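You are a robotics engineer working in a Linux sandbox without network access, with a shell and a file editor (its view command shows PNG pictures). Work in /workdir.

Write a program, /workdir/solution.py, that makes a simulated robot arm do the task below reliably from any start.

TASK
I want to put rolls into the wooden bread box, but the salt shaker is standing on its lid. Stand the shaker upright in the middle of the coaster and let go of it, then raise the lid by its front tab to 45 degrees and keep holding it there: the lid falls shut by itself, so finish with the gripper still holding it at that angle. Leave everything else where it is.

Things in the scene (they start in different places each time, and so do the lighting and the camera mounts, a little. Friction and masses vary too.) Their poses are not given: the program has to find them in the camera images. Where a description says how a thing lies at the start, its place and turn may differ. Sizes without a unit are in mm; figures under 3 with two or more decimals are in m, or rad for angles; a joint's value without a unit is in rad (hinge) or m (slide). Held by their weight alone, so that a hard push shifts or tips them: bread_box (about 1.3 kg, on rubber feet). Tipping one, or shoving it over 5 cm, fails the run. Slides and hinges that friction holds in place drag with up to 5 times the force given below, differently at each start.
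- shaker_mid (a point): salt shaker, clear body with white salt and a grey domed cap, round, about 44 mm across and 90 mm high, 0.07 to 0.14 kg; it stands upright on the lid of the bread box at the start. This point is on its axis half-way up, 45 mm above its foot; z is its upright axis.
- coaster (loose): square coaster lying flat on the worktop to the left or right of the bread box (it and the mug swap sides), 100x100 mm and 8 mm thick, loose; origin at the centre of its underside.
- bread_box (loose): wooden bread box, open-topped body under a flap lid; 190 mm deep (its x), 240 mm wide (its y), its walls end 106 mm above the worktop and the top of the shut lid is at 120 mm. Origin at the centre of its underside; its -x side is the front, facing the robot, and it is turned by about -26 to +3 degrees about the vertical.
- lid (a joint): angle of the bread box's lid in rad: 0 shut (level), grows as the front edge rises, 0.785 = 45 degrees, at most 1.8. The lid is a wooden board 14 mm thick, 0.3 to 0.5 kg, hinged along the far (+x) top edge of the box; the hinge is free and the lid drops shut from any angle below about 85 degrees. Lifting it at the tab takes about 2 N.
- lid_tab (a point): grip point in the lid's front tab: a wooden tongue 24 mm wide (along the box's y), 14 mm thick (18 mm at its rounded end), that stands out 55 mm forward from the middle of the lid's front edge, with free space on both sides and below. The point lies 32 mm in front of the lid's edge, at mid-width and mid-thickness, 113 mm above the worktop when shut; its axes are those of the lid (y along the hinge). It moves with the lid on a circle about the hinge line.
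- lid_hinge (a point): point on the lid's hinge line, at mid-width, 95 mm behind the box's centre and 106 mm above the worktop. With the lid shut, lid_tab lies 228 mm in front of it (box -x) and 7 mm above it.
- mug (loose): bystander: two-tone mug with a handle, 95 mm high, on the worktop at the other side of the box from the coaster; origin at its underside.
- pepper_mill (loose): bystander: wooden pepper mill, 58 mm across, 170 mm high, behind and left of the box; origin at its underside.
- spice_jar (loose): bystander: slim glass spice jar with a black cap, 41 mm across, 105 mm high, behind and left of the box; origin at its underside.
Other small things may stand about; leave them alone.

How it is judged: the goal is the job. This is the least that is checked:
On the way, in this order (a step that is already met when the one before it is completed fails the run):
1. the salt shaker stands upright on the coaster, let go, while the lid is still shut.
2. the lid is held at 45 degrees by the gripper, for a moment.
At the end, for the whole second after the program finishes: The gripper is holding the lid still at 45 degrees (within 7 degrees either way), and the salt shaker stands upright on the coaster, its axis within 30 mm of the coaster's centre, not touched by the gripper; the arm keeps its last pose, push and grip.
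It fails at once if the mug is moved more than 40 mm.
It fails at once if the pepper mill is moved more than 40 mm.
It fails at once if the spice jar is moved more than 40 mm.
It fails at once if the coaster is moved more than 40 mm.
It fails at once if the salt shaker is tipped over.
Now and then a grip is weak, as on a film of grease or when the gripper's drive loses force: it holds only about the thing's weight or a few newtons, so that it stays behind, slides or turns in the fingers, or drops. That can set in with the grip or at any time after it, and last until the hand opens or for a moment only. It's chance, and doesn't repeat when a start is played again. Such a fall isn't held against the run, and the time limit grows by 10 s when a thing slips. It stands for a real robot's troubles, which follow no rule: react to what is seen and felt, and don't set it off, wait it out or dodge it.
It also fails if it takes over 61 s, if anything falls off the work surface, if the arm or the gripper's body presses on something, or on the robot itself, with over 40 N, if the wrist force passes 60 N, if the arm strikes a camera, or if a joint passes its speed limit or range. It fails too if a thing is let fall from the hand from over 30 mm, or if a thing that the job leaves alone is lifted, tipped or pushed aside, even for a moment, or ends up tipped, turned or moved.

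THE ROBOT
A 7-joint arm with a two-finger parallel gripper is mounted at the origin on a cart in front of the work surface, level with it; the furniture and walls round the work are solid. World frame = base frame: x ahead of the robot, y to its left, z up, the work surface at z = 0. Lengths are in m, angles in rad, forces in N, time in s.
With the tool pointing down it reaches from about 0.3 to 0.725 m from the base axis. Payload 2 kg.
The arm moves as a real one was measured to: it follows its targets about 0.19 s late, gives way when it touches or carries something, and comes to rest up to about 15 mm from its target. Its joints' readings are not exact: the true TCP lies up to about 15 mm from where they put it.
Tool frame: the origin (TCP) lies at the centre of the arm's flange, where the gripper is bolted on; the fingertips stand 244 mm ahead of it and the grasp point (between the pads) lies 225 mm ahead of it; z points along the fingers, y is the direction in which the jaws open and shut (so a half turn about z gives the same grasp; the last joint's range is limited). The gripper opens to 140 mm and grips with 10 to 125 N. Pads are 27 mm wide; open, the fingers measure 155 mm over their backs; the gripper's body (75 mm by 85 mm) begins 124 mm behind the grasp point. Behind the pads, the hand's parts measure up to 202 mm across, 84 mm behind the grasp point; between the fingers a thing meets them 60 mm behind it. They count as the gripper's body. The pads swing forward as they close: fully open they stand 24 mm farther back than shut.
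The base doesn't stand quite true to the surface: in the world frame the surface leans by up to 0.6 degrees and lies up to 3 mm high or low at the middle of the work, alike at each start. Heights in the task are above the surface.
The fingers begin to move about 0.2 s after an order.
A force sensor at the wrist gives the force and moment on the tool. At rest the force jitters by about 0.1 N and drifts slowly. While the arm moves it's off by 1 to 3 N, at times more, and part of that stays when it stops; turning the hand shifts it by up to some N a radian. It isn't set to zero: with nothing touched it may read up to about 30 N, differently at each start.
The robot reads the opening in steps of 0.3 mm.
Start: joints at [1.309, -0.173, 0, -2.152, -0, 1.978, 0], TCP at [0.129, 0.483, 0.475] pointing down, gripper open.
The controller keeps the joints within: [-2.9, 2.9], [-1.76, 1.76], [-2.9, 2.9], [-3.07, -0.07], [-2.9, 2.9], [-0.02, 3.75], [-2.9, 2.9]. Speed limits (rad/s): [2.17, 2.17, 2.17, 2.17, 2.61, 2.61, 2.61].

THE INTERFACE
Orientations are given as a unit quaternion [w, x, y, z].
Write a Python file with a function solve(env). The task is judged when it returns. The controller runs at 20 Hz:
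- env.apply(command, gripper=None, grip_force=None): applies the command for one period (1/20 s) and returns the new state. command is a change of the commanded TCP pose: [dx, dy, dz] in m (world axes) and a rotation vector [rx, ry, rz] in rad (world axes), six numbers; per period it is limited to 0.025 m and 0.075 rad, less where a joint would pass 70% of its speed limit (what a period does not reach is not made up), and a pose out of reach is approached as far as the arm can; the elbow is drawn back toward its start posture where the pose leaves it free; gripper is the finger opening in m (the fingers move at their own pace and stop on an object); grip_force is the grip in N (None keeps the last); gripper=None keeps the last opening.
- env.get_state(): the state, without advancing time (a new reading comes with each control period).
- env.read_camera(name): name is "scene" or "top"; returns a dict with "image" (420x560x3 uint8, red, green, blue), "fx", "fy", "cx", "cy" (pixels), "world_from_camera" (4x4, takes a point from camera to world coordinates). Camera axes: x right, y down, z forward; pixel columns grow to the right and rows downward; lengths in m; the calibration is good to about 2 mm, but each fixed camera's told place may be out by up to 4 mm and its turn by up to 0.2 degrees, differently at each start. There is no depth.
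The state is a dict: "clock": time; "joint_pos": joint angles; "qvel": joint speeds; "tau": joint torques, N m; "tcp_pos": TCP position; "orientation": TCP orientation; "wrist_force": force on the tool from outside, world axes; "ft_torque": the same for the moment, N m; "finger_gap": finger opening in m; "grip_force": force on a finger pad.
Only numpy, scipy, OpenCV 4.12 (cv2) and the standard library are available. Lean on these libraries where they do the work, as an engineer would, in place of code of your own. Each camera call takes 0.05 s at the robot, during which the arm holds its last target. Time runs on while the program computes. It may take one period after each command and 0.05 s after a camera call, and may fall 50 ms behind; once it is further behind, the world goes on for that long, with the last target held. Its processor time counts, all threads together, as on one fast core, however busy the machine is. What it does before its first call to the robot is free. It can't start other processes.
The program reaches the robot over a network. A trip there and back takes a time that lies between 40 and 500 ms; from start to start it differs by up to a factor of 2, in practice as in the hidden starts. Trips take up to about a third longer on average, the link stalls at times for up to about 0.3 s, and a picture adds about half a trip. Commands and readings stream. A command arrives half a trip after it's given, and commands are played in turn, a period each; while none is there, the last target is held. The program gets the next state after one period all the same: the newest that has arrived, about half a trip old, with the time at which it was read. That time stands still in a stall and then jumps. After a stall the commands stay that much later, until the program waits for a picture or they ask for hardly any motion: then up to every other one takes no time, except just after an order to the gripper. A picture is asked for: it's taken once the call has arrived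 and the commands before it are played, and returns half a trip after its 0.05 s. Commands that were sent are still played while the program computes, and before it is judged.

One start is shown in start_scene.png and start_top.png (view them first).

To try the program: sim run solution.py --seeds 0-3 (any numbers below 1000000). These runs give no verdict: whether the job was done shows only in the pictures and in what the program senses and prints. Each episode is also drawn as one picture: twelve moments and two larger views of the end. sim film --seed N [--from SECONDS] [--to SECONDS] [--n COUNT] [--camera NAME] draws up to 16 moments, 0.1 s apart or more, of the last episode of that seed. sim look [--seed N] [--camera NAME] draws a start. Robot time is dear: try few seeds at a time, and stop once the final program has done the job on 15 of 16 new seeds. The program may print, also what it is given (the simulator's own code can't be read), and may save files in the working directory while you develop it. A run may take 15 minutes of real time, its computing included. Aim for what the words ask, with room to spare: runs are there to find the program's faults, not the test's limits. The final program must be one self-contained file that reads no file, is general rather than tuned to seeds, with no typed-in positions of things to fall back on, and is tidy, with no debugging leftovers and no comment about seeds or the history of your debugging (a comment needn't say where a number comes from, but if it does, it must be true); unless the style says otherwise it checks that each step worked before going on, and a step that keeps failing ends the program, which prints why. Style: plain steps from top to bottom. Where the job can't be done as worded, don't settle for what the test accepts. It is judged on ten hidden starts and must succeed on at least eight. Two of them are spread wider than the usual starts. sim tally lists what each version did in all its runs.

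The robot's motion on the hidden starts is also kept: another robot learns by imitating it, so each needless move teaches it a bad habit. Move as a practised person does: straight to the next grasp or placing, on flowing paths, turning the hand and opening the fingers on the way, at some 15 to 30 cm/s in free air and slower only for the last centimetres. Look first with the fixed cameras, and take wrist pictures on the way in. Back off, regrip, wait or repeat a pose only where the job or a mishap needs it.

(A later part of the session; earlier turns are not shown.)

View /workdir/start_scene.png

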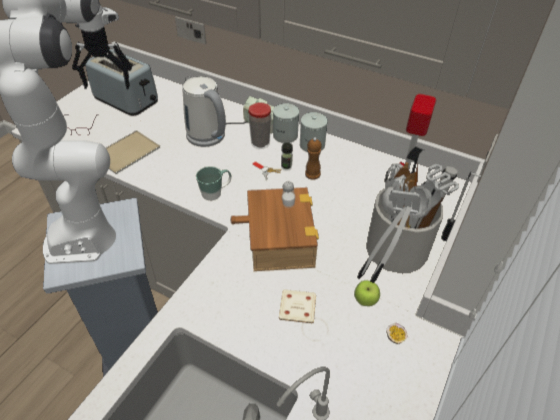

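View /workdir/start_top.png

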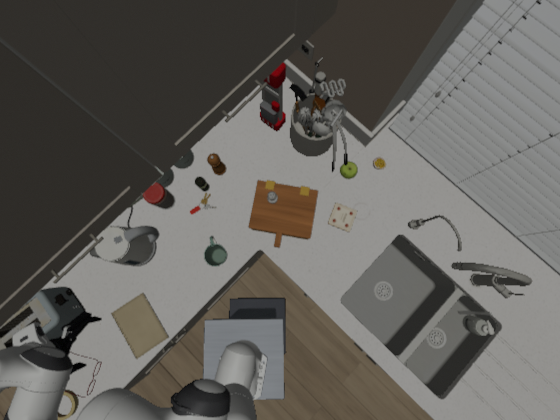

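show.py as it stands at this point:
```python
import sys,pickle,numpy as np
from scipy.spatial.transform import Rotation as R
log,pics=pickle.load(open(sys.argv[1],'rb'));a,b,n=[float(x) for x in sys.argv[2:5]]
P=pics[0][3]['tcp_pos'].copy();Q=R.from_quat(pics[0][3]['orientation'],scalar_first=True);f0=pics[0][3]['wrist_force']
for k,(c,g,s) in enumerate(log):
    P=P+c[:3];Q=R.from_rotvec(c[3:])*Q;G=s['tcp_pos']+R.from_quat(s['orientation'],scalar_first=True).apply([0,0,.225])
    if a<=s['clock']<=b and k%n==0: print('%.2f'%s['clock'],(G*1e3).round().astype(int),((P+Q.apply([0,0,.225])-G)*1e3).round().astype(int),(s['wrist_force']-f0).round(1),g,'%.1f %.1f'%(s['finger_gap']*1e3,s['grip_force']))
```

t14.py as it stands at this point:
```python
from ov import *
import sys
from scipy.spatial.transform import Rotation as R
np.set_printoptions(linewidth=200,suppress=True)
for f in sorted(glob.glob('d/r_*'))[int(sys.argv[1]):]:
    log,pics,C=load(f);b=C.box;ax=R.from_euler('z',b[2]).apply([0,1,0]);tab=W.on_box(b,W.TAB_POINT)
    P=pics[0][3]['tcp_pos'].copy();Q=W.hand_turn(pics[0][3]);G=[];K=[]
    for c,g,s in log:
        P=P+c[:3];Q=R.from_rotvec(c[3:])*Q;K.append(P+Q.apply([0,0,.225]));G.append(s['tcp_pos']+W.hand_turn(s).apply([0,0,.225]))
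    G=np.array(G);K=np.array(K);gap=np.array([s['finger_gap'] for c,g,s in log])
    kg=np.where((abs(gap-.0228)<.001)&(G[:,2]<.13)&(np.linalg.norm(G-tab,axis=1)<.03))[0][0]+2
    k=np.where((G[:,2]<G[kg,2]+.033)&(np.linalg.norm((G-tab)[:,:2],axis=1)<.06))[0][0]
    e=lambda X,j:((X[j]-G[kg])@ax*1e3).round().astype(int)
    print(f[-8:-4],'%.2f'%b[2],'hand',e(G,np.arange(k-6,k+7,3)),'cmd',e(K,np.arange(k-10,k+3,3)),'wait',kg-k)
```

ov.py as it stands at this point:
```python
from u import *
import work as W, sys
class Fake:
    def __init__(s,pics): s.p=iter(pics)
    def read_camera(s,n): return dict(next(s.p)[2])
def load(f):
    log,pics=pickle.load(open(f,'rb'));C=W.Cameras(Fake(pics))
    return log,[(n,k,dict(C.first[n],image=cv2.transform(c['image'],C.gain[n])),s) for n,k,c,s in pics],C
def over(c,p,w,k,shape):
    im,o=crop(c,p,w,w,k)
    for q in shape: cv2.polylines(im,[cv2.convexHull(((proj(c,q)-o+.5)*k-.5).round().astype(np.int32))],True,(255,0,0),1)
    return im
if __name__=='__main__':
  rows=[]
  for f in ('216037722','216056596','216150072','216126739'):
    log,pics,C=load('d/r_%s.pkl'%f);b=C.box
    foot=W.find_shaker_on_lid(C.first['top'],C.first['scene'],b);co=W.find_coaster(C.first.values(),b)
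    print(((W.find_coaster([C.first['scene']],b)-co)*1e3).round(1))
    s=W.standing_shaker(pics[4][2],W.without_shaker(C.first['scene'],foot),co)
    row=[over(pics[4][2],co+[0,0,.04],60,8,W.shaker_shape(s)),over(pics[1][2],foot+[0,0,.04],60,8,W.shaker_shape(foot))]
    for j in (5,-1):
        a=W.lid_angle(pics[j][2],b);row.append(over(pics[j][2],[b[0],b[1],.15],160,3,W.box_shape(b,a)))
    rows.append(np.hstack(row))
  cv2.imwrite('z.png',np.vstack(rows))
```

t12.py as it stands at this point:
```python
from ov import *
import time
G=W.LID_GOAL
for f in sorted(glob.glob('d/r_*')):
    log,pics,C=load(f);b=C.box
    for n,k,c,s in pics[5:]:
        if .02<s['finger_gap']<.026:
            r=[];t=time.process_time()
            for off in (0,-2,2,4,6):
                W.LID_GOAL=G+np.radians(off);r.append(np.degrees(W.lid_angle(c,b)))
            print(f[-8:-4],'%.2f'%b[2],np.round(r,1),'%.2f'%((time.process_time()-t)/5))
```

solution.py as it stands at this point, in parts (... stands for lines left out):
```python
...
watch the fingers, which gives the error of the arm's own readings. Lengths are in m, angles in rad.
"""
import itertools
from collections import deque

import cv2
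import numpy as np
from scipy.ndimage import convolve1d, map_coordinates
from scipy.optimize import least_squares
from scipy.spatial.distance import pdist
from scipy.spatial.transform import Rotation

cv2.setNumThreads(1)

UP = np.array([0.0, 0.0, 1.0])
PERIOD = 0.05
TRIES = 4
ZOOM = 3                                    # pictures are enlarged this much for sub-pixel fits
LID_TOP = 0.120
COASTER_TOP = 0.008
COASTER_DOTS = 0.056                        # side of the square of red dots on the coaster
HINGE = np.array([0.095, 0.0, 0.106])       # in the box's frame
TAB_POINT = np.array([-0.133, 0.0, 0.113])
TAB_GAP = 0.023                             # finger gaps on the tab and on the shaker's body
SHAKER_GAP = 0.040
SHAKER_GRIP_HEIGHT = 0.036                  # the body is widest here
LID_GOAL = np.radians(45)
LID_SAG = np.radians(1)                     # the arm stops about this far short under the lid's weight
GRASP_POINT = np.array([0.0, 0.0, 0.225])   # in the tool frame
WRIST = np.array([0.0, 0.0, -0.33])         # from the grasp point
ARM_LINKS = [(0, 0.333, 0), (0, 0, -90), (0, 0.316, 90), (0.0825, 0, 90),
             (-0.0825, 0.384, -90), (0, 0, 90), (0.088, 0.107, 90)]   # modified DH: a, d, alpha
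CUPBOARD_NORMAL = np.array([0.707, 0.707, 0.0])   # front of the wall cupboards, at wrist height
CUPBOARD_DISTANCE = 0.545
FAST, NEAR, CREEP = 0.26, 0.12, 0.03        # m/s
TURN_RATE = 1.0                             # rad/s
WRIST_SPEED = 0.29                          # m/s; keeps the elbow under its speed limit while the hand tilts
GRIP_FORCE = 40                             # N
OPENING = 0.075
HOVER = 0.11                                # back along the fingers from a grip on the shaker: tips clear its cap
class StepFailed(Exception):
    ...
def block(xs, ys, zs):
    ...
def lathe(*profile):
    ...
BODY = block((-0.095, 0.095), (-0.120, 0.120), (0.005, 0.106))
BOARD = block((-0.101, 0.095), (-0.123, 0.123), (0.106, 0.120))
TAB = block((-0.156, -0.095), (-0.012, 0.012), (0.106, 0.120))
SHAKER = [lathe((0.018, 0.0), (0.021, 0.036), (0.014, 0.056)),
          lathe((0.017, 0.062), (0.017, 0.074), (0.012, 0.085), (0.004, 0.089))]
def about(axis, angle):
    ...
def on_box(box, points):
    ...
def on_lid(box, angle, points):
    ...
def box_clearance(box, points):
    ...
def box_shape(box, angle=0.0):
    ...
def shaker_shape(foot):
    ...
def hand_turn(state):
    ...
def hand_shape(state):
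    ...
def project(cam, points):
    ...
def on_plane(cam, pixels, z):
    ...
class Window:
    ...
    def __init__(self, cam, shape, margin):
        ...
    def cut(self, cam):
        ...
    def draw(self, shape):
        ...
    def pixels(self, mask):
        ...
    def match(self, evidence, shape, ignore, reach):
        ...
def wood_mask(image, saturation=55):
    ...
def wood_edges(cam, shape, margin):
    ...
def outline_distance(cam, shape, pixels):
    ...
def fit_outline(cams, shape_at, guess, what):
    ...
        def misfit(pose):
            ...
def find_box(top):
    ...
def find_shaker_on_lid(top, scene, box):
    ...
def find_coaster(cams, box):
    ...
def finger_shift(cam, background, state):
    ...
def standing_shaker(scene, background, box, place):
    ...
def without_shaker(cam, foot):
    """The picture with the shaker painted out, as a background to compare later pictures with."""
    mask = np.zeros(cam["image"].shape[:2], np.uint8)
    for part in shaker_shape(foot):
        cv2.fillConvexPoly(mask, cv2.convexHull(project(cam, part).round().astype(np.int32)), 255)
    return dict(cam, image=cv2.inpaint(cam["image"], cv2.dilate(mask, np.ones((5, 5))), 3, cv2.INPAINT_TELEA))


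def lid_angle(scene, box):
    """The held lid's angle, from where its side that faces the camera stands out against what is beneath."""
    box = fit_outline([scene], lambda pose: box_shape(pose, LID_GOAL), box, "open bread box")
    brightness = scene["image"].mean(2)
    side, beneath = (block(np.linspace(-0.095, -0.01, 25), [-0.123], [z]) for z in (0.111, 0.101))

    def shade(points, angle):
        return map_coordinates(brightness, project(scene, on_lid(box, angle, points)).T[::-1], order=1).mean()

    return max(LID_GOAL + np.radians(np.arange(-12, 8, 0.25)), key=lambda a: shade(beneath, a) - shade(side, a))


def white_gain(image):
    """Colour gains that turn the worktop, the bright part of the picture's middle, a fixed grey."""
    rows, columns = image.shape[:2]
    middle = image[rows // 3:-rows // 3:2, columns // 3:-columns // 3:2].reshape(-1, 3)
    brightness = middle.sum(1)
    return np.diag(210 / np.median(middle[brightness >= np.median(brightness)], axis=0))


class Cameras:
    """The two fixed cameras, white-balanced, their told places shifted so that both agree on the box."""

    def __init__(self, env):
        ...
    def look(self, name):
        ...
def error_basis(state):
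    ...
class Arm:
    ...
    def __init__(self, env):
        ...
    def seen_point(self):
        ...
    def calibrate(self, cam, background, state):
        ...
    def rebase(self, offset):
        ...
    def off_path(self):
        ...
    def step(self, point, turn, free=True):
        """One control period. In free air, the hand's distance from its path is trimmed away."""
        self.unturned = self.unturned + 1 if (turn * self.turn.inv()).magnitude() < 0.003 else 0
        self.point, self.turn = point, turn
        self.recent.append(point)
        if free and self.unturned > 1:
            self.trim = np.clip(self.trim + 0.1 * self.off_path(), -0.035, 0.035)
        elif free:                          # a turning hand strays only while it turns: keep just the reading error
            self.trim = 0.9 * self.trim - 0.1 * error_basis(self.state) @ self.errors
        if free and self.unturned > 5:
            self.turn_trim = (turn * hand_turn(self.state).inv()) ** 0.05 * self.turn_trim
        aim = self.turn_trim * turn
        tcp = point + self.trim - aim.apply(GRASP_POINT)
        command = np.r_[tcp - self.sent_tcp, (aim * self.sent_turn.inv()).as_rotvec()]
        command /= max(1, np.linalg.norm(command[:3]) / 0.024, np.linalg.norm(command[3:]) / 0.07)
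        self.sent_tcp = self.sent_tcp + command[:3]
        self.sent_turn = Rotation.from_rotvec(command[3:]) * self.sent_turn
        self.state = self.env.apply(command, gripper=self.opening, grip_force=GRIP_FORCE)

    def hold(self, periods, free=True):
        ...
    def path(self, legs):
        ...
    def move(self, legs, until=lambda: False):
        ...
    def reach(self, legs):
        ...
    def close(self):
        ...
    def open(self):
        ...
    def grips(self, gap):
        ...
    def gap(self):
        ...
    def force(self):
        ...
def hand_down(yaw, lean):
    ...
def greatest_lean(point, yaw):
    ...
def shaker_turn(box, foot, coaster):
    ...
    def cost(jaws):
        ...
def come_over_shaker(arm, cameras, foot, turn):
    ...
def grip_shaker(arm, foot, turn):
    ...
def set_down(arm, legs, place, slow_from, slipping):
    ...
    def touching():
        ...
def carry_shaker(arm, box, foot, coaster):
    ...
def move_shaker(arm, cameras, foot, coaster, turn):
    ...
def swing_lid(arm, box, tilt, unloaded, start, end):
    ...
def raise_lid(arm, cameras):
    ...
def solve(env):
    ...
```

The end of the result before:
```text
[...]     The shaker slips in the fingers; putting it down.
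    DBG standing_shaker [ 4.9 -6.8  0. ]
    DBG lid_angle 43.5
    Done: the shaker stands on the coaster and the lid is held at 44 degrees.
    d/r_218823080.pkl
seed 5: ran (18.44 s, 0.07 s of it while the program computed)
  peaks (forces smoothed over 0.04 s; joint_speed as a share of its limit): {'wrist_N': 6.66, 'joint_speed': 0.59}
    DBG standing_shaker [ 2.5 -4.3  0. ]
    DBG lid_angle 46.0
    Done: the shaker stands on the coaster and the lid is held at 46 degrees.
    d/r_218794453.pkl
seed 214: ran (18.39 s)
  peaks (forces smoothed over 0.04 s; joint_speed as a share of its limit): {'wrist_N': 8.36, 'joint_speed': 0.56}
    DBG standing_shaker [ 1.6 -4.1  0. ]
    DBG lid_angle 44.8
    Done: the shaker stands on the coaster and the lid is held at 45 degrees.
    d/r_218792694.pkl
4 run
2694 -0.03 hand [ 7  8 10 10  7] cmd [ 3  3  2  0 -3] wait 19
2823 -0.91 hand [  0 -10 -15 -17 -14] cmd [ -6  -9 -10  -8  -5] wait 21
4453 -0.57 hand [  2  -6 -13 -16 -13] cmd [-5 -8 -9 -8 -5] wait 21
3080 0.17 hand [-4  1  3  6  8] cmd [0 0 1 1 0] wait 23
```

```bash
cd /workdir; python3 show.py d/r_218823080.pkl 6.5 11 2; python3 - <<'E'
s=open('solution.py').read()
a=s.index('        if free and self.unturned > 1');b=s.index('        aim = ')
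s=s[:a]+'''        if free and self.unturned > 6:
            self.trim = np.clip(self.trim + 0.1 * self.off_path(), -0.035, 0.035)
            self.turn_trim = (turn * hand_turn(self.state).inv()) ** 0.05 * self.turn_trim
        elif free:                          # a turning hand strays only while it turns: keep just the reading error
            self.trim = 0.9 * self.trim - 0.1 * error_basis(self.state) @ self.errors
'''+s[b:]
open('solution.py','w').write(s)
E
cat solution.py harness.py probe.py > dev.py; sim run dev.py --seeds 300,5,214 | grep -v -e drawn -e printed; python3 t14.py -3
```

```text
6.56 [ 507 -160  187] [-7  3 32] [ 0.5  0.8 -2.4] 0.0 39.2 39.4
6.66 [ 506 -160  196] [-8 -3 31] [ 0.7 -0.2 -2. ] 0.0 39.2 39.4
6.76 [ 505 -160  206] [-10 -18  25] [-0.1 -0.8 -0.9] 0.0 39.2 39.4
6.86 [ 504 -162  215] [-12 -38  15] [ 1.   0.9 -0.6] 0.0 39.2 39.4
6.96 [ 502 -171  223] [-13 -54   6] [-0.3  2.  -1.1] 0.0 39.2 39.4
7.06 [ 498 -188  227] [-13 -62   1] [ 0.3  1.7 -1.9] 0.0 39.2 39.4
7.16 [ 492 -212  228] [-10 -64  -1] [-0.7  3.3 -0.5] 0.0 39.2 39.4
7.26 [ 486 -240  227] [ -5 -62  -2] [ 0.9 -0.2 -1. ] 0.0 39.2 39.4
7.36 [ 480 -267  226] [ -1 -61  -3] [ 0.5  0.8 -1.2] 0.0 39.2 39.4
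7.46 [ 476 -293  225] [  2 -62  -4] [ 1.4 -1.5 -2.6] 0.0 39.2 39.4
7.56 [ 474 -317  223] [  3 -63  -4] [ 1.3  0.4 -0.9] 0.0 39.2 39.4
7.66 [ 472 -342  222] [  3 -64  -5] [ 0.5  0.1 -0.2] 0.0 39.2 39.4
7.76 [ 471 -367  220] [  3 -64  -6] [ 2.7 -1.1 -0.5] 0.0 39.2 39.4
7.86 [ 469 -392  218] [  4 -60 -10] [ 2.3  0.8 -1.5] 0.0 39.2 39.4
7.96 [ 467 -417  215] [  5 -46 -20] [0.9 0.4 0.9] 0.0 39.2 39.4
8.06 [ 466 -441  211] [  7 -26 -33] [-0.4 -0.8 -0.4] 0.0 39.2 39.4
8.16 [ 464 -457  202] [  9  -9 -43] [-0.3 -1.8 -0.5] 0.0 39.2 39.4
8.26 [ 462 -463  186] [ 11  -4 -47] [ 0.3 -3.  -0.3] 0.0 39.2 39.4
8.36 [ 463 -465  167] [ 10  -4 -48] [ 0.4 -0.8  0.2] 0.0 39.2 39.4
8.46 [ 467 -466  148] [  6  -4 -48] [-0.1  1.6 -0.1] 0.0 39.2 39.4
8.56 [ 470 -466  128] [  2  -5 -44] [ 1.1 -0.3 -0.4] 0.0 39.2 39.4
8.66 [ 471 -468  108] [  0  -4 -35] [0.2 0.9 0.1] 0.0 39.2 39.4
8.76 [ 470 -469   90] [  0  -4 -24] [ 0.7  0.3 -1.9] 0.0 39.2 39.4
8.86 [ 468 -470   76] [  1  -3 -16] [ 0.4 -0.3 -2.2] 0.0 39.2 39.4
8.96 [ 467 -471   66] [  2  -2 -11] [ 1.2  0.4 -1.5] 0.0 39.2 39.4
9.06 [ 466 -472   60] [ 2 -1 -9] [-0.2  0.7 -1.7] 0.0 39.2 39.4
9.16 [ 465 -472   56] [ 2 -1 -8] [-0.6 -0.  -0.6] 0.0 39.2 39.4
9.26 [ 465 -472   53] [ 2 -1 -8] [-0.5 -0.1 -0.6] 0.0 39.2 39.4
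9.36 [ 466 -471   50] [ 2 -2 -8] [ 0.3  0.2 -1.7] 0.0 38.9 38.5
9.46 [ 466 -470   48] [ 1 -3 -9] [-0.2  0.2  0.6] 0.0 40.4 12.9
9.56 [ 466 -470   47] [ 0 -3 -7] [-0.1 -0.   1.2] 0.0 40.4 12.3
9.66 [ 466 -470   46] [ 0 -3 -7] [-0.6 -0.4  1.2] 0.0 40.4 12.3
9.76 [ 466 -470   45] [ 0 -4 -6] [-0.1  0.3  1.1] 0.0 40.4 12.3
9.86 [ 466 -470   44] [-1 -4 -6] [-0.6  0.4  1.2] 0.0 40.8 12.3
9.96 [ 466 -470   43] [-1 -4 -6] [-0.6  0.2  1.2] 0.0 40.8 12.3
10.06 [ 466 -470   43] [-1 -4 -6] [-0.5 -0.1  1.1] 0.075 40.8 12.3
10.16 [ 466 -470   42] [-1 -4 -5] [-0.3  0.1  0.7] 0.075 40.8 12.3
10.26 [ 466 -470   42] [-1 -4 -5] [ 0.1  0.  -0.5] 0.075 48.7 0.0
10.36 [ 466 -470   41] [-1 -5 -4] [-0.1  0.3  0.1] 0.075 73.0 0.0
10.60 [ 466 -470   40] [-1 -5 -3] [-0.1  0.5 -0. ] 0.075 74.9 0.0
10.70 [ 466 -470   40] [-2 -5 -1] [-0.3  0.2 -0.3] 0.075 74.9 0.0
10.80 [ 466 -470   40] [-2 -5  9] [-0.1  0.1 -0.1] 0.075 74.9 0.0
10.90 [ 466 -470   40] [-2 -6 25] [-0.2  0.2  0.1] 0.075 74.9 0.0
11.00 [ 466 -471   42] [-2 -5 44] [-0.6  0.7 -1.9] 0.075 74.9 0.0
seed 300: ran (18.59 s)
  peaks (forces smoothed over 0.04 s; joint_speed as a share of its limit): {'wrist_N': 8.06, 'joint_speed': 0.6}
    DBG standing_shaker [ 2.4 -5.   0. ]
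    DBG lid_angle 45.2
    Done: the shaker stands on the coaster and the lid is held at 45 degrees.
    d/r_218918866.pkl
seed 5: ran (18.32 s)
  peaks (forces smoothed over 0.04 s; joint_speed as a share of its limit): {'wrist_N': 6.33, 'joint_speed': 0.59}
    DBG standing_shaker [ 2.5 -4.3  0. ]
    DBG lid_angle 46.0
    Done: the shaker stands on the coaster and the lid is held at 46 degrees.
    d/r_218917191.pkl
seed 214: ran (18.39 s)
  peaks (forces smoothed over 0.04 s; joint_speed as a share of its limit): {'wrist_N': 8.6, 'joint_speed': 0.56}
    DBG standing_shaker [ 1.6 -4.1  0. ]
    DBG lid_angle 44.8
    Done: the shaker stands on the coaster and the lid is held at 45 degrees.
    d/r_218917391.pkl
3 run
7191 -0.57 hand [  3  -4 -10 -12 -10] cmd [-5 -5 -5 -5 -3] wait 20
7391 -0.03 hand [ 7  8 10 10  7] cmd [ 3  2  2  0 -3] wait 19
8866 -0.91 hand [  0  -7 -10 -12 -11] cmd [-6 -5 -5 -4 -2] wait 20
```

```bash
cd /workdir; awk 'length>120' solution.py; grep -n -i -e dbg -e seed solution.py; md5sum solution.py; sim run solution.py --seeds 400-407 | grep -v -e drawn -e printed
```

```text
9d253150191b2455d69496c2b5954830  solution.py
seed 400: ran (18.51 s)
  peaks (forces smoothed over 0.04 s; joint_speed as a share of its limit): {'wrist_N': 8.75, 'joint_speed': 0.58}
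    Done: the shaker stands on the coaster and the lid is held at 46 degrees.
seed 401: ran (18.35 s)
  peaks (forces smoothed over 0.04 s; joint_speed as a share of its limit): {'wrist_N': 6.23, 'joint_speed': 0.59}
    Done: the shaker stands on the coaster and the lid is held at 46 degrees.
seed 402: ran (17.75 s)
  peaks (forces smoothed over 0.04 s; joint_speed as a share of its limit): {'wrist_N': 5.66, 'joint_speed': 0.56}
    Done: the shaker stands on the coaster and the lid is held at 45 degrees.
seed 403: ran (44.33 s)
  peaks (forces smoothed over 0.04 s; joint_speed as a share of its limit): {'wrist_N': 9.56, 'joint_speed': 0.57}
    The tab is not held firmly; taking it again.
    The tab is not held firmly; taking it again.
    The tab is not held firmly; taking it again.
    The tab is not held firmly; taking it again.
    Stopped: the lid's tab could not be held.
seed 404: ran (18.96 s)
  peaks (forces smoothed over 0.04 s; joint_speed as a share of its limit): {'wrist_N': 5.66, 'joint_speed': 0.58}
    Done: the shaker stands on the coaster and the lid is held at 46 degrees.
seed 405: ran (44.13 s)
  peaks (forces smoothed over 0.04 s; joint_speed as a share of its limit): {'wrist_N': 13.5, 'joint_speed': 0.54}
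    The tab is not held firmly; taking it again.
    The tab is not held firmly; taking it again.
    The tab is not held firmly; taking it again.
    The tab is not held firmly; taking it again.
    Stopped: the lid's tab could not be held.
seed 406: ran (17.24 s)
  peaks (forces smoothed over 0.04 s; joint_speed as a share of its limit): {'wrist_N': 7.82, 'joint_speed': 0.49}
    Done: the shaker stands on the coaster and the lid is held at 44 degrees.
seed 407: ran (17.4 s)
  peaks (forces smoothed over 0.04 s; joint_speed as a share of its limit): {'wrist_N': 5.89, 'joint_speed': 0.57}
    Done: the shaker stands on the coaster and the lid is held at 46 degrees.
8 run
```

```bash
cd /workdir; (cat solution.py harness.py probe.py; echo "TRIES=1") > dev.py; sim run dev.py --seeds 403,405 | grep -v -e drawn -e printed; cp solution.py work.py; cat > t15.py <<'E'
from ov import *
from scipy.ndimage import map_coordinates
np.set_printoptions(linewidth=220,suppress=True)
T=[]
for f in sorted(glob.glob('d/r_*'))[-2:]:
    log,pics,C=load(f);b=C.box;c=pics[5][2];a=W.lid_angle(c,b);print(b,np.degrees(a),pics[5][3]['finger_gap'],pics[5][3]['grip_force'])
    p=[b[0],b[1],.15];T.append(np.vstack([over(c,p,130,6,W.box_shape(b,a)),crop(c,p,130,130,6)[0]]))
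cv2.imwrite('z.png',np.hstack(T))
E
python3 t15.py
```

View /workdir/z.png

```text
seed 403: ran (20.78 s)
  peaks (forces smoothed over 0.04 s; joint_speed as a share of its limit): {'wrist_N': 9.56, 'joint_speed': 0.57}
    DBG standing_shaker [ 0.4 -3.8  0. ]
    DBG lid_angle 38.8
    The tab is not held firmly; taking it again.
    Stopped: the lid's tab could not be held.
    d/r_219329391.pkl
seed 405: ran (8.41 s)
  peaks (forces smoothed over 0.04 s; joint_speed as a share of its limit): {'wrist_N': 4.81, 'joint_speed': 0.3}
    The shaker slips in the fingers; putting it down.
    DBG standing_shaker [2.5 0.8 0. ]
    Stopped: the shaker could not be brought to the middle of the coaster.
    d/r_219357421.pkl
2 run
[ 0.62765227 -0.07916358  0.28568932] 38.75 0.022751999999999998 39.9171311545706
Traceback (most recent call last):
  File "/workdir/t15.py", line 6, in <module>
    log,pics,C=load(f);b=C.box;c=pics[5][2];a=W.lid_angle(c,b);print(b,np.degrees(a),pics[5][3]['finger_gap'],pics[5][3]['grip_force'])
                                 ~~~~^^^
IndexError: list index out of range
```

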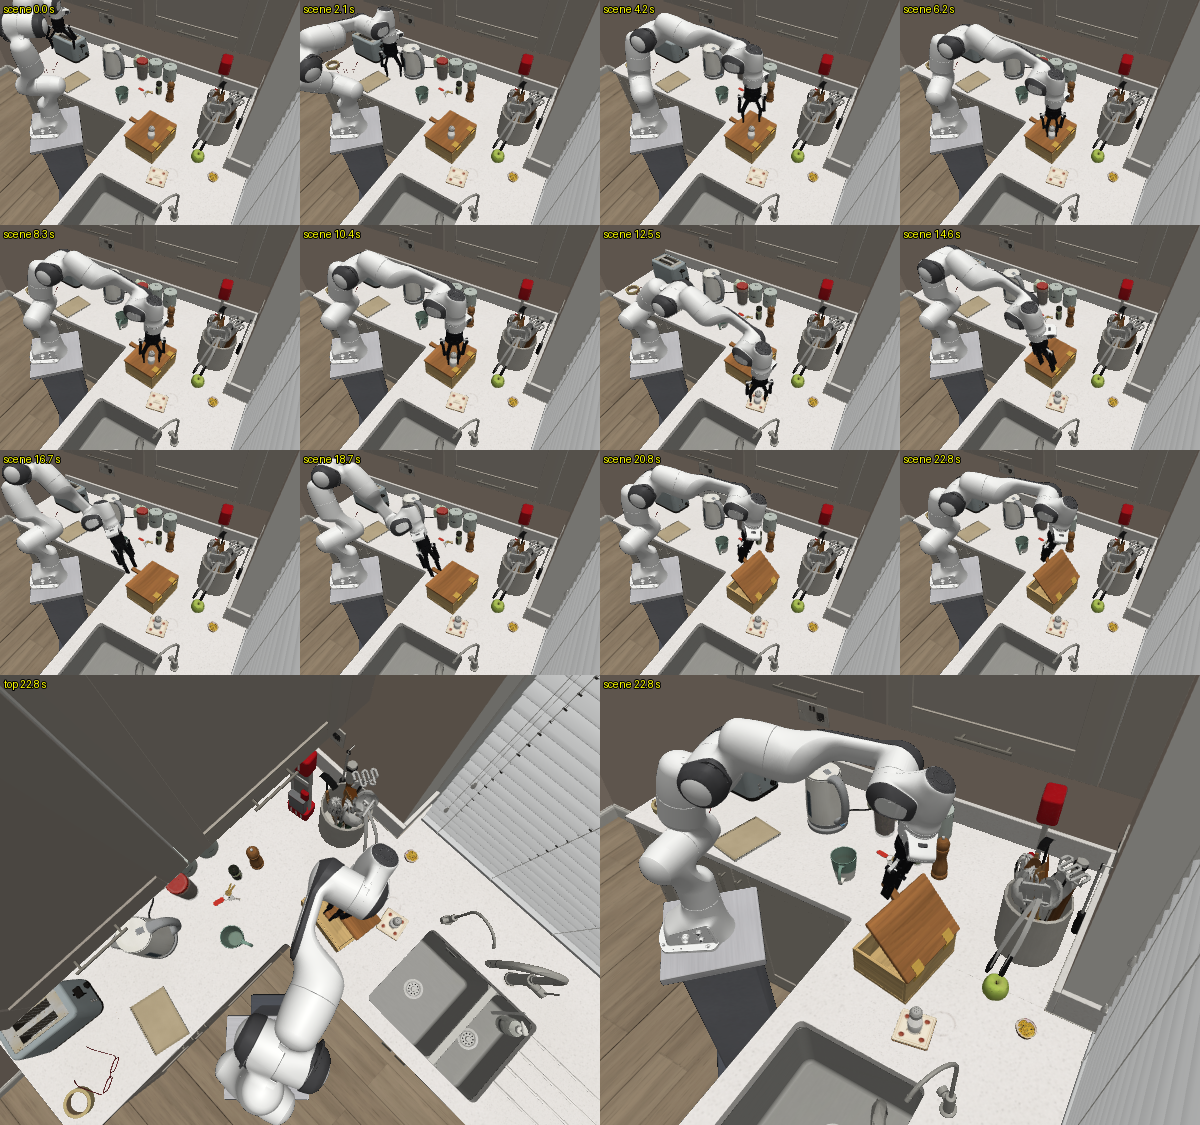

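```bash
cd /workdir; python3 show.py d/r_219357421.pkl 5.3 7.5 2; mv d/r_219357421.pkl d/slip1.pkl; (cat solution.py harness.py probe.py; echo "TRIES=2") > dev.py; sim run dev.py --seeds 405 | grep -v -e drawn -e printed; python3 t15.py; python3 show.py d/r_219329391.pkl 13 17.5 3
```

View /workdir/z.png

```text
5.38 [605 -67 160] [1 3 0] [-4.7 -0.  10.3] 0.0 39.5 40.6
5.47 [606 -66 161] [ 1  2 -1] [ 0.9  0.2 -0.7] 0.0 39.5 39.4
5.58 [606 -66 160] [0 2 0] [ 0.3 -0.2  1.7] 0.0 39.5 37.3
5.67 [607 -66 160] [-1  1  2] [ 0.5 -0.5  0.1] 0.0 41.4 5.3
5.78 [607 -65 160] [-1  0  3] [ 0.1 -0.4 -0.1] 0.0 41.4 2.0
5.88 [607 -65 160] [-1  0  2] [ 0.1 -0.4 -0.2] 0.0 41.4 2.1
5.97 [607 -65 160] [-2 -1  0] [-0.5 -0.5 -0.3] 0.0 41.4 2.2
6.08 [607 -65 159] [-3 -2 -3] [ 0.1 -0.6 -0. ] 0.0 41.4 1.9
6.17 [607 -65 158] [-3 -2 -5] [ 0.1 -0.   0.4] 0.0 41.4 1.6
6.28 [607 -65 156] [-4 -3 -5] [-0.4 -0.3 -0.4] 0.0 41.4 2.1
6.38 [607 -65 154] [-4 -3 -5] [ 0.2  0.1 -0.9] 0.0 41.4 2.5
6.47 [606 -65 151] [-4 -4 -3] [ 0.7  0.3 -0.9] 0.0 41.4 3.2
6.58 [606 -65 149] [-4 -4 -1] [ 0.2  0.7 -0.9] 0.0 41.7 2.2
6.67 [606 -66 148] [-3 -3  0] [ 0.5 -0.4 -0.1] 0.075 41.7 2.2
6.78 [605 -66 147] [-3 -3  1] [ 0.2 -0.  -0.3] 0.075 41.7 2.2
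6.88 [605 -66 147] [-3 -3  1] [-0.1 -0.8  0.1] 0.075 53.4 0.0
6.97 [605 -67 146] [-3 -3  1] [-0.4 -0.3 -0.1] 0.075 74.6 0.0
seed 405: ran (28.42 s)
  peaks (forces smoothed over 0.04 s; joint_speed as a share of its limit): {'wrist_N': 10.04, 'joint_speed': 0.54}
    DBG standing_shaker [ 0.4 -3.6  0. ]
    DBG lid_angle 39.2
    The tab is not held firmly; taking it again.
    DBG lid_angle 39.2
    The tab is not held firmly; taking it again.
    Stopped: the lid's tab could not be held.
    d/r_219524962.pkl
1 run
[ 0.62765227 -0.07916358  0.28568932] 38.75 0.022751999999999998 39.9171311545706
[ 0.61571477 -0.13658172  0.33553323] 39.25 0.022435999999999998 39.86382052501508
13.04 [ 500 -120  113] [ 8 -7  2] [0.4 0.6 0. ] 0.0 74.9 0.0
13.19 [ 504 -122  114] [ 5 -4  1] [0.7 0.5 0.8] 0.0 74.9 0.0
13.34 [ 505 -123  114] [ 3 -3  0] [ 1.1  0.9 -0.1] 0.0 50.6 0.0
13.49 [ 505 -122  115] [ 3 -4  0] [ 1.6  2.2 -0.5] 0.0 22.8 39.0
13.64 [ 505 -122  115] [ 2 -4  0] [-0.6  1.4  0.9] 0.0 22.8 39.1
13.79 [ 505 -122  115] [ 1 -4  4] [-0.3  1.6  0.4] 0.0 22.8 39.1
13.94 [ 505 -122  115] [ 2 -4 18] [ 1.4  1.6 -1.6] 0.0 22.8 39.0
14.09 [ 506 -122  120] [ 3 -4 30] [-3.5  0.5 -0.5] 0.0 22.8 39.3
14.24 [ 507 -121  134] [ 3 -3 34] [-1.5  0.8 -0.2] 0.0 22.8 39.3
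14.39 [ 510 -121  154] [ 4 -3 31] [ 3.3  1.8 -4.7] 0.0 22.8 39.2
14.54 [ 512 -119  172] [11 -3 30] [ 4.9 -1.  -5.9] 0.0 22.8 39.2
14.69 [ 516 -118  188] [17 -3 29] [ 5.1 -1.5 -4.6] 0.0 22.8 39.2
14.84 [ 522 -116  204] [22 -3 28] [ 2.4  0.5 -3.8] 0.0 22.8 39.4
14.99 [ 530 -115  220] [25 -2 26] [ 2.1  1.5 -3.6] 0.0 22.8 39.5
15.14 [ 539 -113  235] [29  0 24] [ 1.8  1.5 -2.6] 0.0 22.8 39.6
15.29 [ 549 -111  249] [29  0 19] [ 2.  -0.8 -3.4] 0.0 22.8 39.7
15.44 [ 560 -108  261] [22 -2  9] [-0.4  1.3 -1. ] 0.0 22.8 39.9
15.59 [ 567 -107  269] [14 -3  3] [-2.7  1.9  2.5] 0.0 22.8 40.1
15.74 [ 570 -106  271] [ 9 -2  2] [-2.2  2.9  2.4] 0.0 22.8 40.1
15.89 [ 570 -106  272] [ 6 -2  3] [-2.4  2.3  0.5] 0.0 22.8 39.9
16.15 [ 570 -106  272] [ 5 -1  3] [-2.4  2.2  0.4] 0.0 22.8 39.9
16.30 [ 570 -106  272] [-1 -2 -1] [-2.3  2.1  0.5] 0.0 22.8 39.9
16.45 [ 570 -107  272] [-12  -4 -11] [-2.5  3.2  2.3] 0.0 22.8 40.0
16.60 [ 565 -108  266] [-21  -4 -18] [-2.2  3.9  2. ] 0.0 22.8 39.9
16.75 [ 556 -110  255] [-23  -4 -20] [-4.3  3.   1.1] 0.0 22.8 39.9
16.90 [ 544 -113  241] [-22  -1 -20] [-3.6  2.8 -0.2] 0.0 22.8 39.9
17.05 [ 534 -115  225] [-21   0 -19] [-3.2  4.9  0.5] 0.0 22.8 39.9
17.20 [ 524 -116  208] [-20   1 -18] [-1.4  3.8 -1.3] 0.0 22.8 39.8
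17.35 [ 517 -118  190] [-17   2 -18] [-1.   1.8 -1.8] 0.0 22.8 39.7
17.50 [ 511 -119  173] [-14   3 -13] [ 3.1  0.1 -2. ] 0.0 22.8 39.5
```

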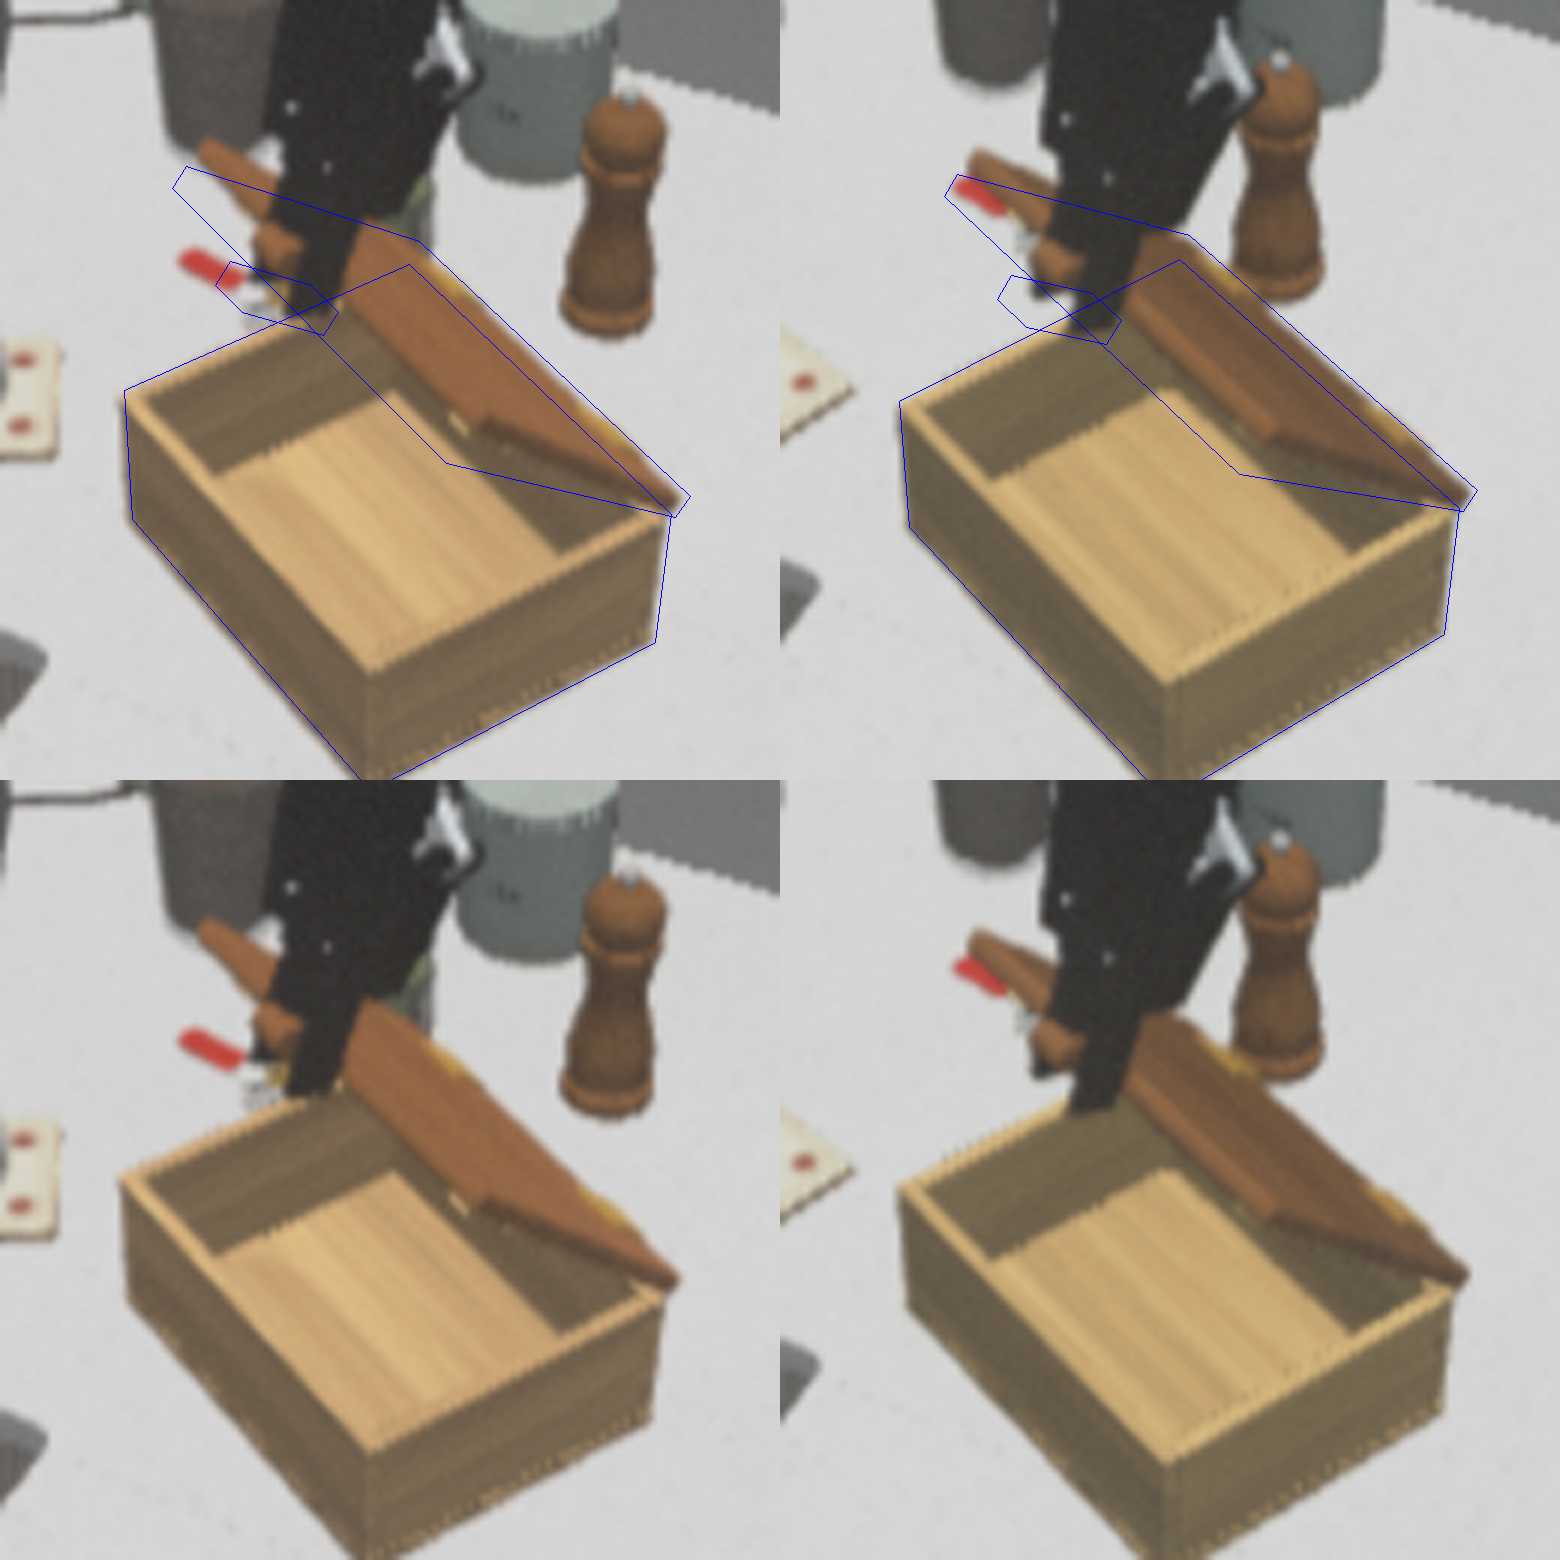

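```bash
cd /workdir; python3 - <<'E'
s=open('solution.py').read()
a=s.index('def lid_angle');b=s.index('def white_gain')
s=s[:a]+'''def lid_angle(scene, box):
    """The held lid's angle: the one whose outline best parts the reddish lid from the paler things round it."""
    box = fit_outline([scene], lambda pose: box_shape(pose, LID_GOAL), box, "open bread box")
    angles = LID_GOAL + np.radians(np.arange(-12, 8, 0.5))
    window = Window(scene, box_shape(box, angles[0])[1:] + box_shape(box, angles[-1])[1:], 4)
    red, green, _ = cv2.split(window.cut(scene).astype(np.float32))
    redness = (red - green) / (red + green + 20)
    band = np.ones((4 * ZOOM + 1, 4 * ZOOM + 1))

    def contrast(angle):
        lid = window.draw(box_shape(box, angle)[1:])
        return redness[lid > cv2.erode(lid, band)].mean() - redness[cv2.dilate(lid, band) > lid].mean()

    if DEBUG: print(np.round([contrast(a)*1e3 for a in angles[::2]]).astype(int))
    return max(angles, key=contrast)


'''+s[b:]
s=s.replace('import convolve1d, map_coordinates','import convolve1d')
open('work.py','w').write(s+'DEBUG=0\n')
E
cat > t12.py <<'E'
from ov import *
np.set_printoptions(linewidth=220,suppress=True)
G=W.LID_GOAL
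for f in sorted(glob.glob('d/r_*')):
    log,pics,C=load(f);b=C.box
    for n,k,c,s in pics[5:]:
        if .02<s['finger_gap']<.026:
            r=[]
            for off in (-2,3,6,0):
                W.DEBUG=off==0
                if off==0: print(f[-8:-4],'%5.2f'%b[2],np.round(r,1),end=' ')
                W.LID_GOAL=G+np.radians(off);r.append(np.degrees(W.lid_angle(c,b)))
E
OMP_NUM_THREADS=1 python3 t12.py | sort -k2 -g
```

```text
1665 -0.91 [45.  45.5 45.5] [27 30 32 35 38 40 43 47 53 58 63 69 71 71 68 64 59 54 48 41]
2823 -0.91 [48.5 46.5 49.5] [26 28 29 31 34 36 39 42 45 50 56 62 65 66 66 64 64 61 56 49]
8866 -0.91 [48.5 48.  48.5] [27 28 30 32 33 36 39 43 47 53 58 62 65 66 66 66 64 61 55 48]
8575 -0.86 [44.5 45.  45. ] [22 22 24 27 30 34 37 42 47 53 59 64 65 64 61 56 50 43 36 31]
6739 -0.82 [45.  45.5 46. ] [20 20 22 24 27 29 33 39 44 50 55 58 59 58 56 53 48 42 36 29]
0858 -0.71 [44. 44. 44.] [24 26 28 31 35 38 43 48 57 66 77 83 84 81 74 66 57 48 41 35]
4521 -0.60 [44.5 44.  44. ] [22 23 24 25 28 31 35 39 44 52 58 62 63 60 55 45 37 31 28 27]
4521 -0.60 [44.5 44.  44.5] [21 22 23 25 28 30 35 40 46 51 58 62 62 58 52 44 36 30 26 25]
1801 -0.57 [45.5 45.5 45.5] [34 35 37 38 40 43 47 52 55 59 63 69 73 76 73 64 53 42 36 32]
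4453 -0.57 [46.5 47.5 47.5] [31 32 36 38 41 44 47 49 51 53 57 61 66 69 71 69 61 52 42 34]
7191 -0.57 [47.  47.  47.5] [31 34 35 37 39 42 46 48 50 52 55 60 66 71 73 69 59 50 42 36]
8772 -0.53 [43. 43. 43.] [29 29 28 29 33 40 46 52 57 61 63 63 62 59 53 48 42 35 31 27]
7722 -0.46 [45.5 44.5 46. ] [36 38 39 39 39 39 39 40 41 44 46 51 52 51 45 38 31 26 22 21]
1720 -0.39 [48.  48.5 48.5] [37 36 36 37 36 36 35 36 37 39 42 45 48 52 56 59 59 52 45 37]
9171 -0.39 [45.5 45.5 45. ] [41 42 43 45 45 46 47 47 49 52 57 62 66 66 62 53 45 38 34 32]
0072 -0.38 [43.5 44.5 44. ] [22 23 24 24 25 25 27 29 31 35 38 40 39 38 32 27 22 18 16 16]
0072 -0.38 [44.5 45.  45. ] [19 21 23 24 25 26 27 28 30 33 36 39 40 38 33 29 25 19 17 15]
8272 -0.29 [45.5 45.5 45. ] [26 26 25 25 25 27 29 33 37 41 44 48 51 52 47 38 31 27 24 23]
6596 -0.27 [45.5 45.  45.5] [26 26 27 27 28 30 32 34 36 39 42 46 49 48 44 36 31 27 25 24]
6596 -0.27 [45.5 45.5 45.5] [27 27 27 27 28 29 31 34 36 39 41 45 48 49 45 37 31 27 25 24]
2227 -0.22 [45. 45. 45.] [25 25 25 26 27 28 30 31 34 36 39 44 47 45 39 33 27 25 24 23]
4822 -0.17 [45.5 45.5 46. ] [36 34 33 32 32 32 34 37 39 42 44 48 55 56 47 37 31 29 26 24]
7938 -0.17 [43.  42.5 42.5] [24 23 23 23 23 24 26 30 34 37 38 38 37 35 32 27 23 21 19 19]
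3661 -0.16 [45. 45. 45.] [30 29 27 26 26 27 28 30 31 32 35 38 41 39 34 28 23 21 20 21]
3661 -0.16 [46. 46. 46.] [30 29 28 27 27 27 27 29 31 31 33 36 39 40 36 30 24 20 19 19]
7075 -0.16 [44.5 45.  45. ] [27 26 25 24 23 25 28 31 34 36 37 40 40 38 34 30 27 25 25 25]
9102 -0.13 [44.5 44.5 44.5] [34 32 31 30 31 32 33 34 35 38 42 50 52 46 37 30 28 28 26 24]
0305 -0.08 [45. 45. 45.] [40 41 37 33 32 35 38 40 39 37 39 46 49 44 32 24 20 17 19 20]
7314 -0.05 [45. 45. 45.] [35 40 42 39 37 38 40 40 40 39 40 45 49 45 37 28 23 20 19 21]
2260 -0.03 [44.5 44.5 44.5] [35 36 35 33 33 33 34 35 36 36 40 48 54 46 34 25 21 19 21 23]
2260 -0.03 [45.  44.5 45. ] [31 33 33 32 31 30 31 31 33 35 41 49 53 45 32 25 22 19 20 21]
2694 -0.03 [45.5 46.  46. ] [31 32 33 34 34 33 35 35 35 36 39 44 49 52 46 35 26 18 18 23]
7391 -0.03 [46.  46.  45.5] [30 31 33 34 33 33 33 33 34 35 38 44 49 52 45 34 24 17 15 21]
8845  0.08 [44.5 44.5 44.5] [37 39 40 41 41 40 42 44 47 52 60 70 71 59 44 34 27 24 26 26]
2907  0.17 [43.  43.  43.5] [31 32 33 33 33 32 33 36 39 43 45 44 40 35 31 27 25 26 26 27]
3080  0.17 [44. 44. 44.] [31 31 31 32 34 34 34 35 38 41 44 48 48 45 40 34 28 26 26 28]
3248  0.17 [45. 45. 45.] [20 19 19 20 21 22 22 24 26 28 31 37 41 37 28 19 15 16 19 20]
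0299  0.23 [45.5 45.  45.5] [43 41 40 39 39 40 41 46 50 58 65 74 82 78 64 50 37 33 32 34]
9391  0.29 [45.5 45.5 45.5] [48 41 32 27 30 33 34 35 32 33 43 61 74 72 60 47 37 33 34 37]
4962  0.34 [44. 44. 44.] [21 20 20 21 24 27 30 30 32 39 49 54 52 43 35 28 21 20 21 23]
4962  0.34 [44.5 44.5 43.5] [18 17 18 20 25 28 30 32 35 41 46 48 47 40 34 27 20 17 19 21]
```

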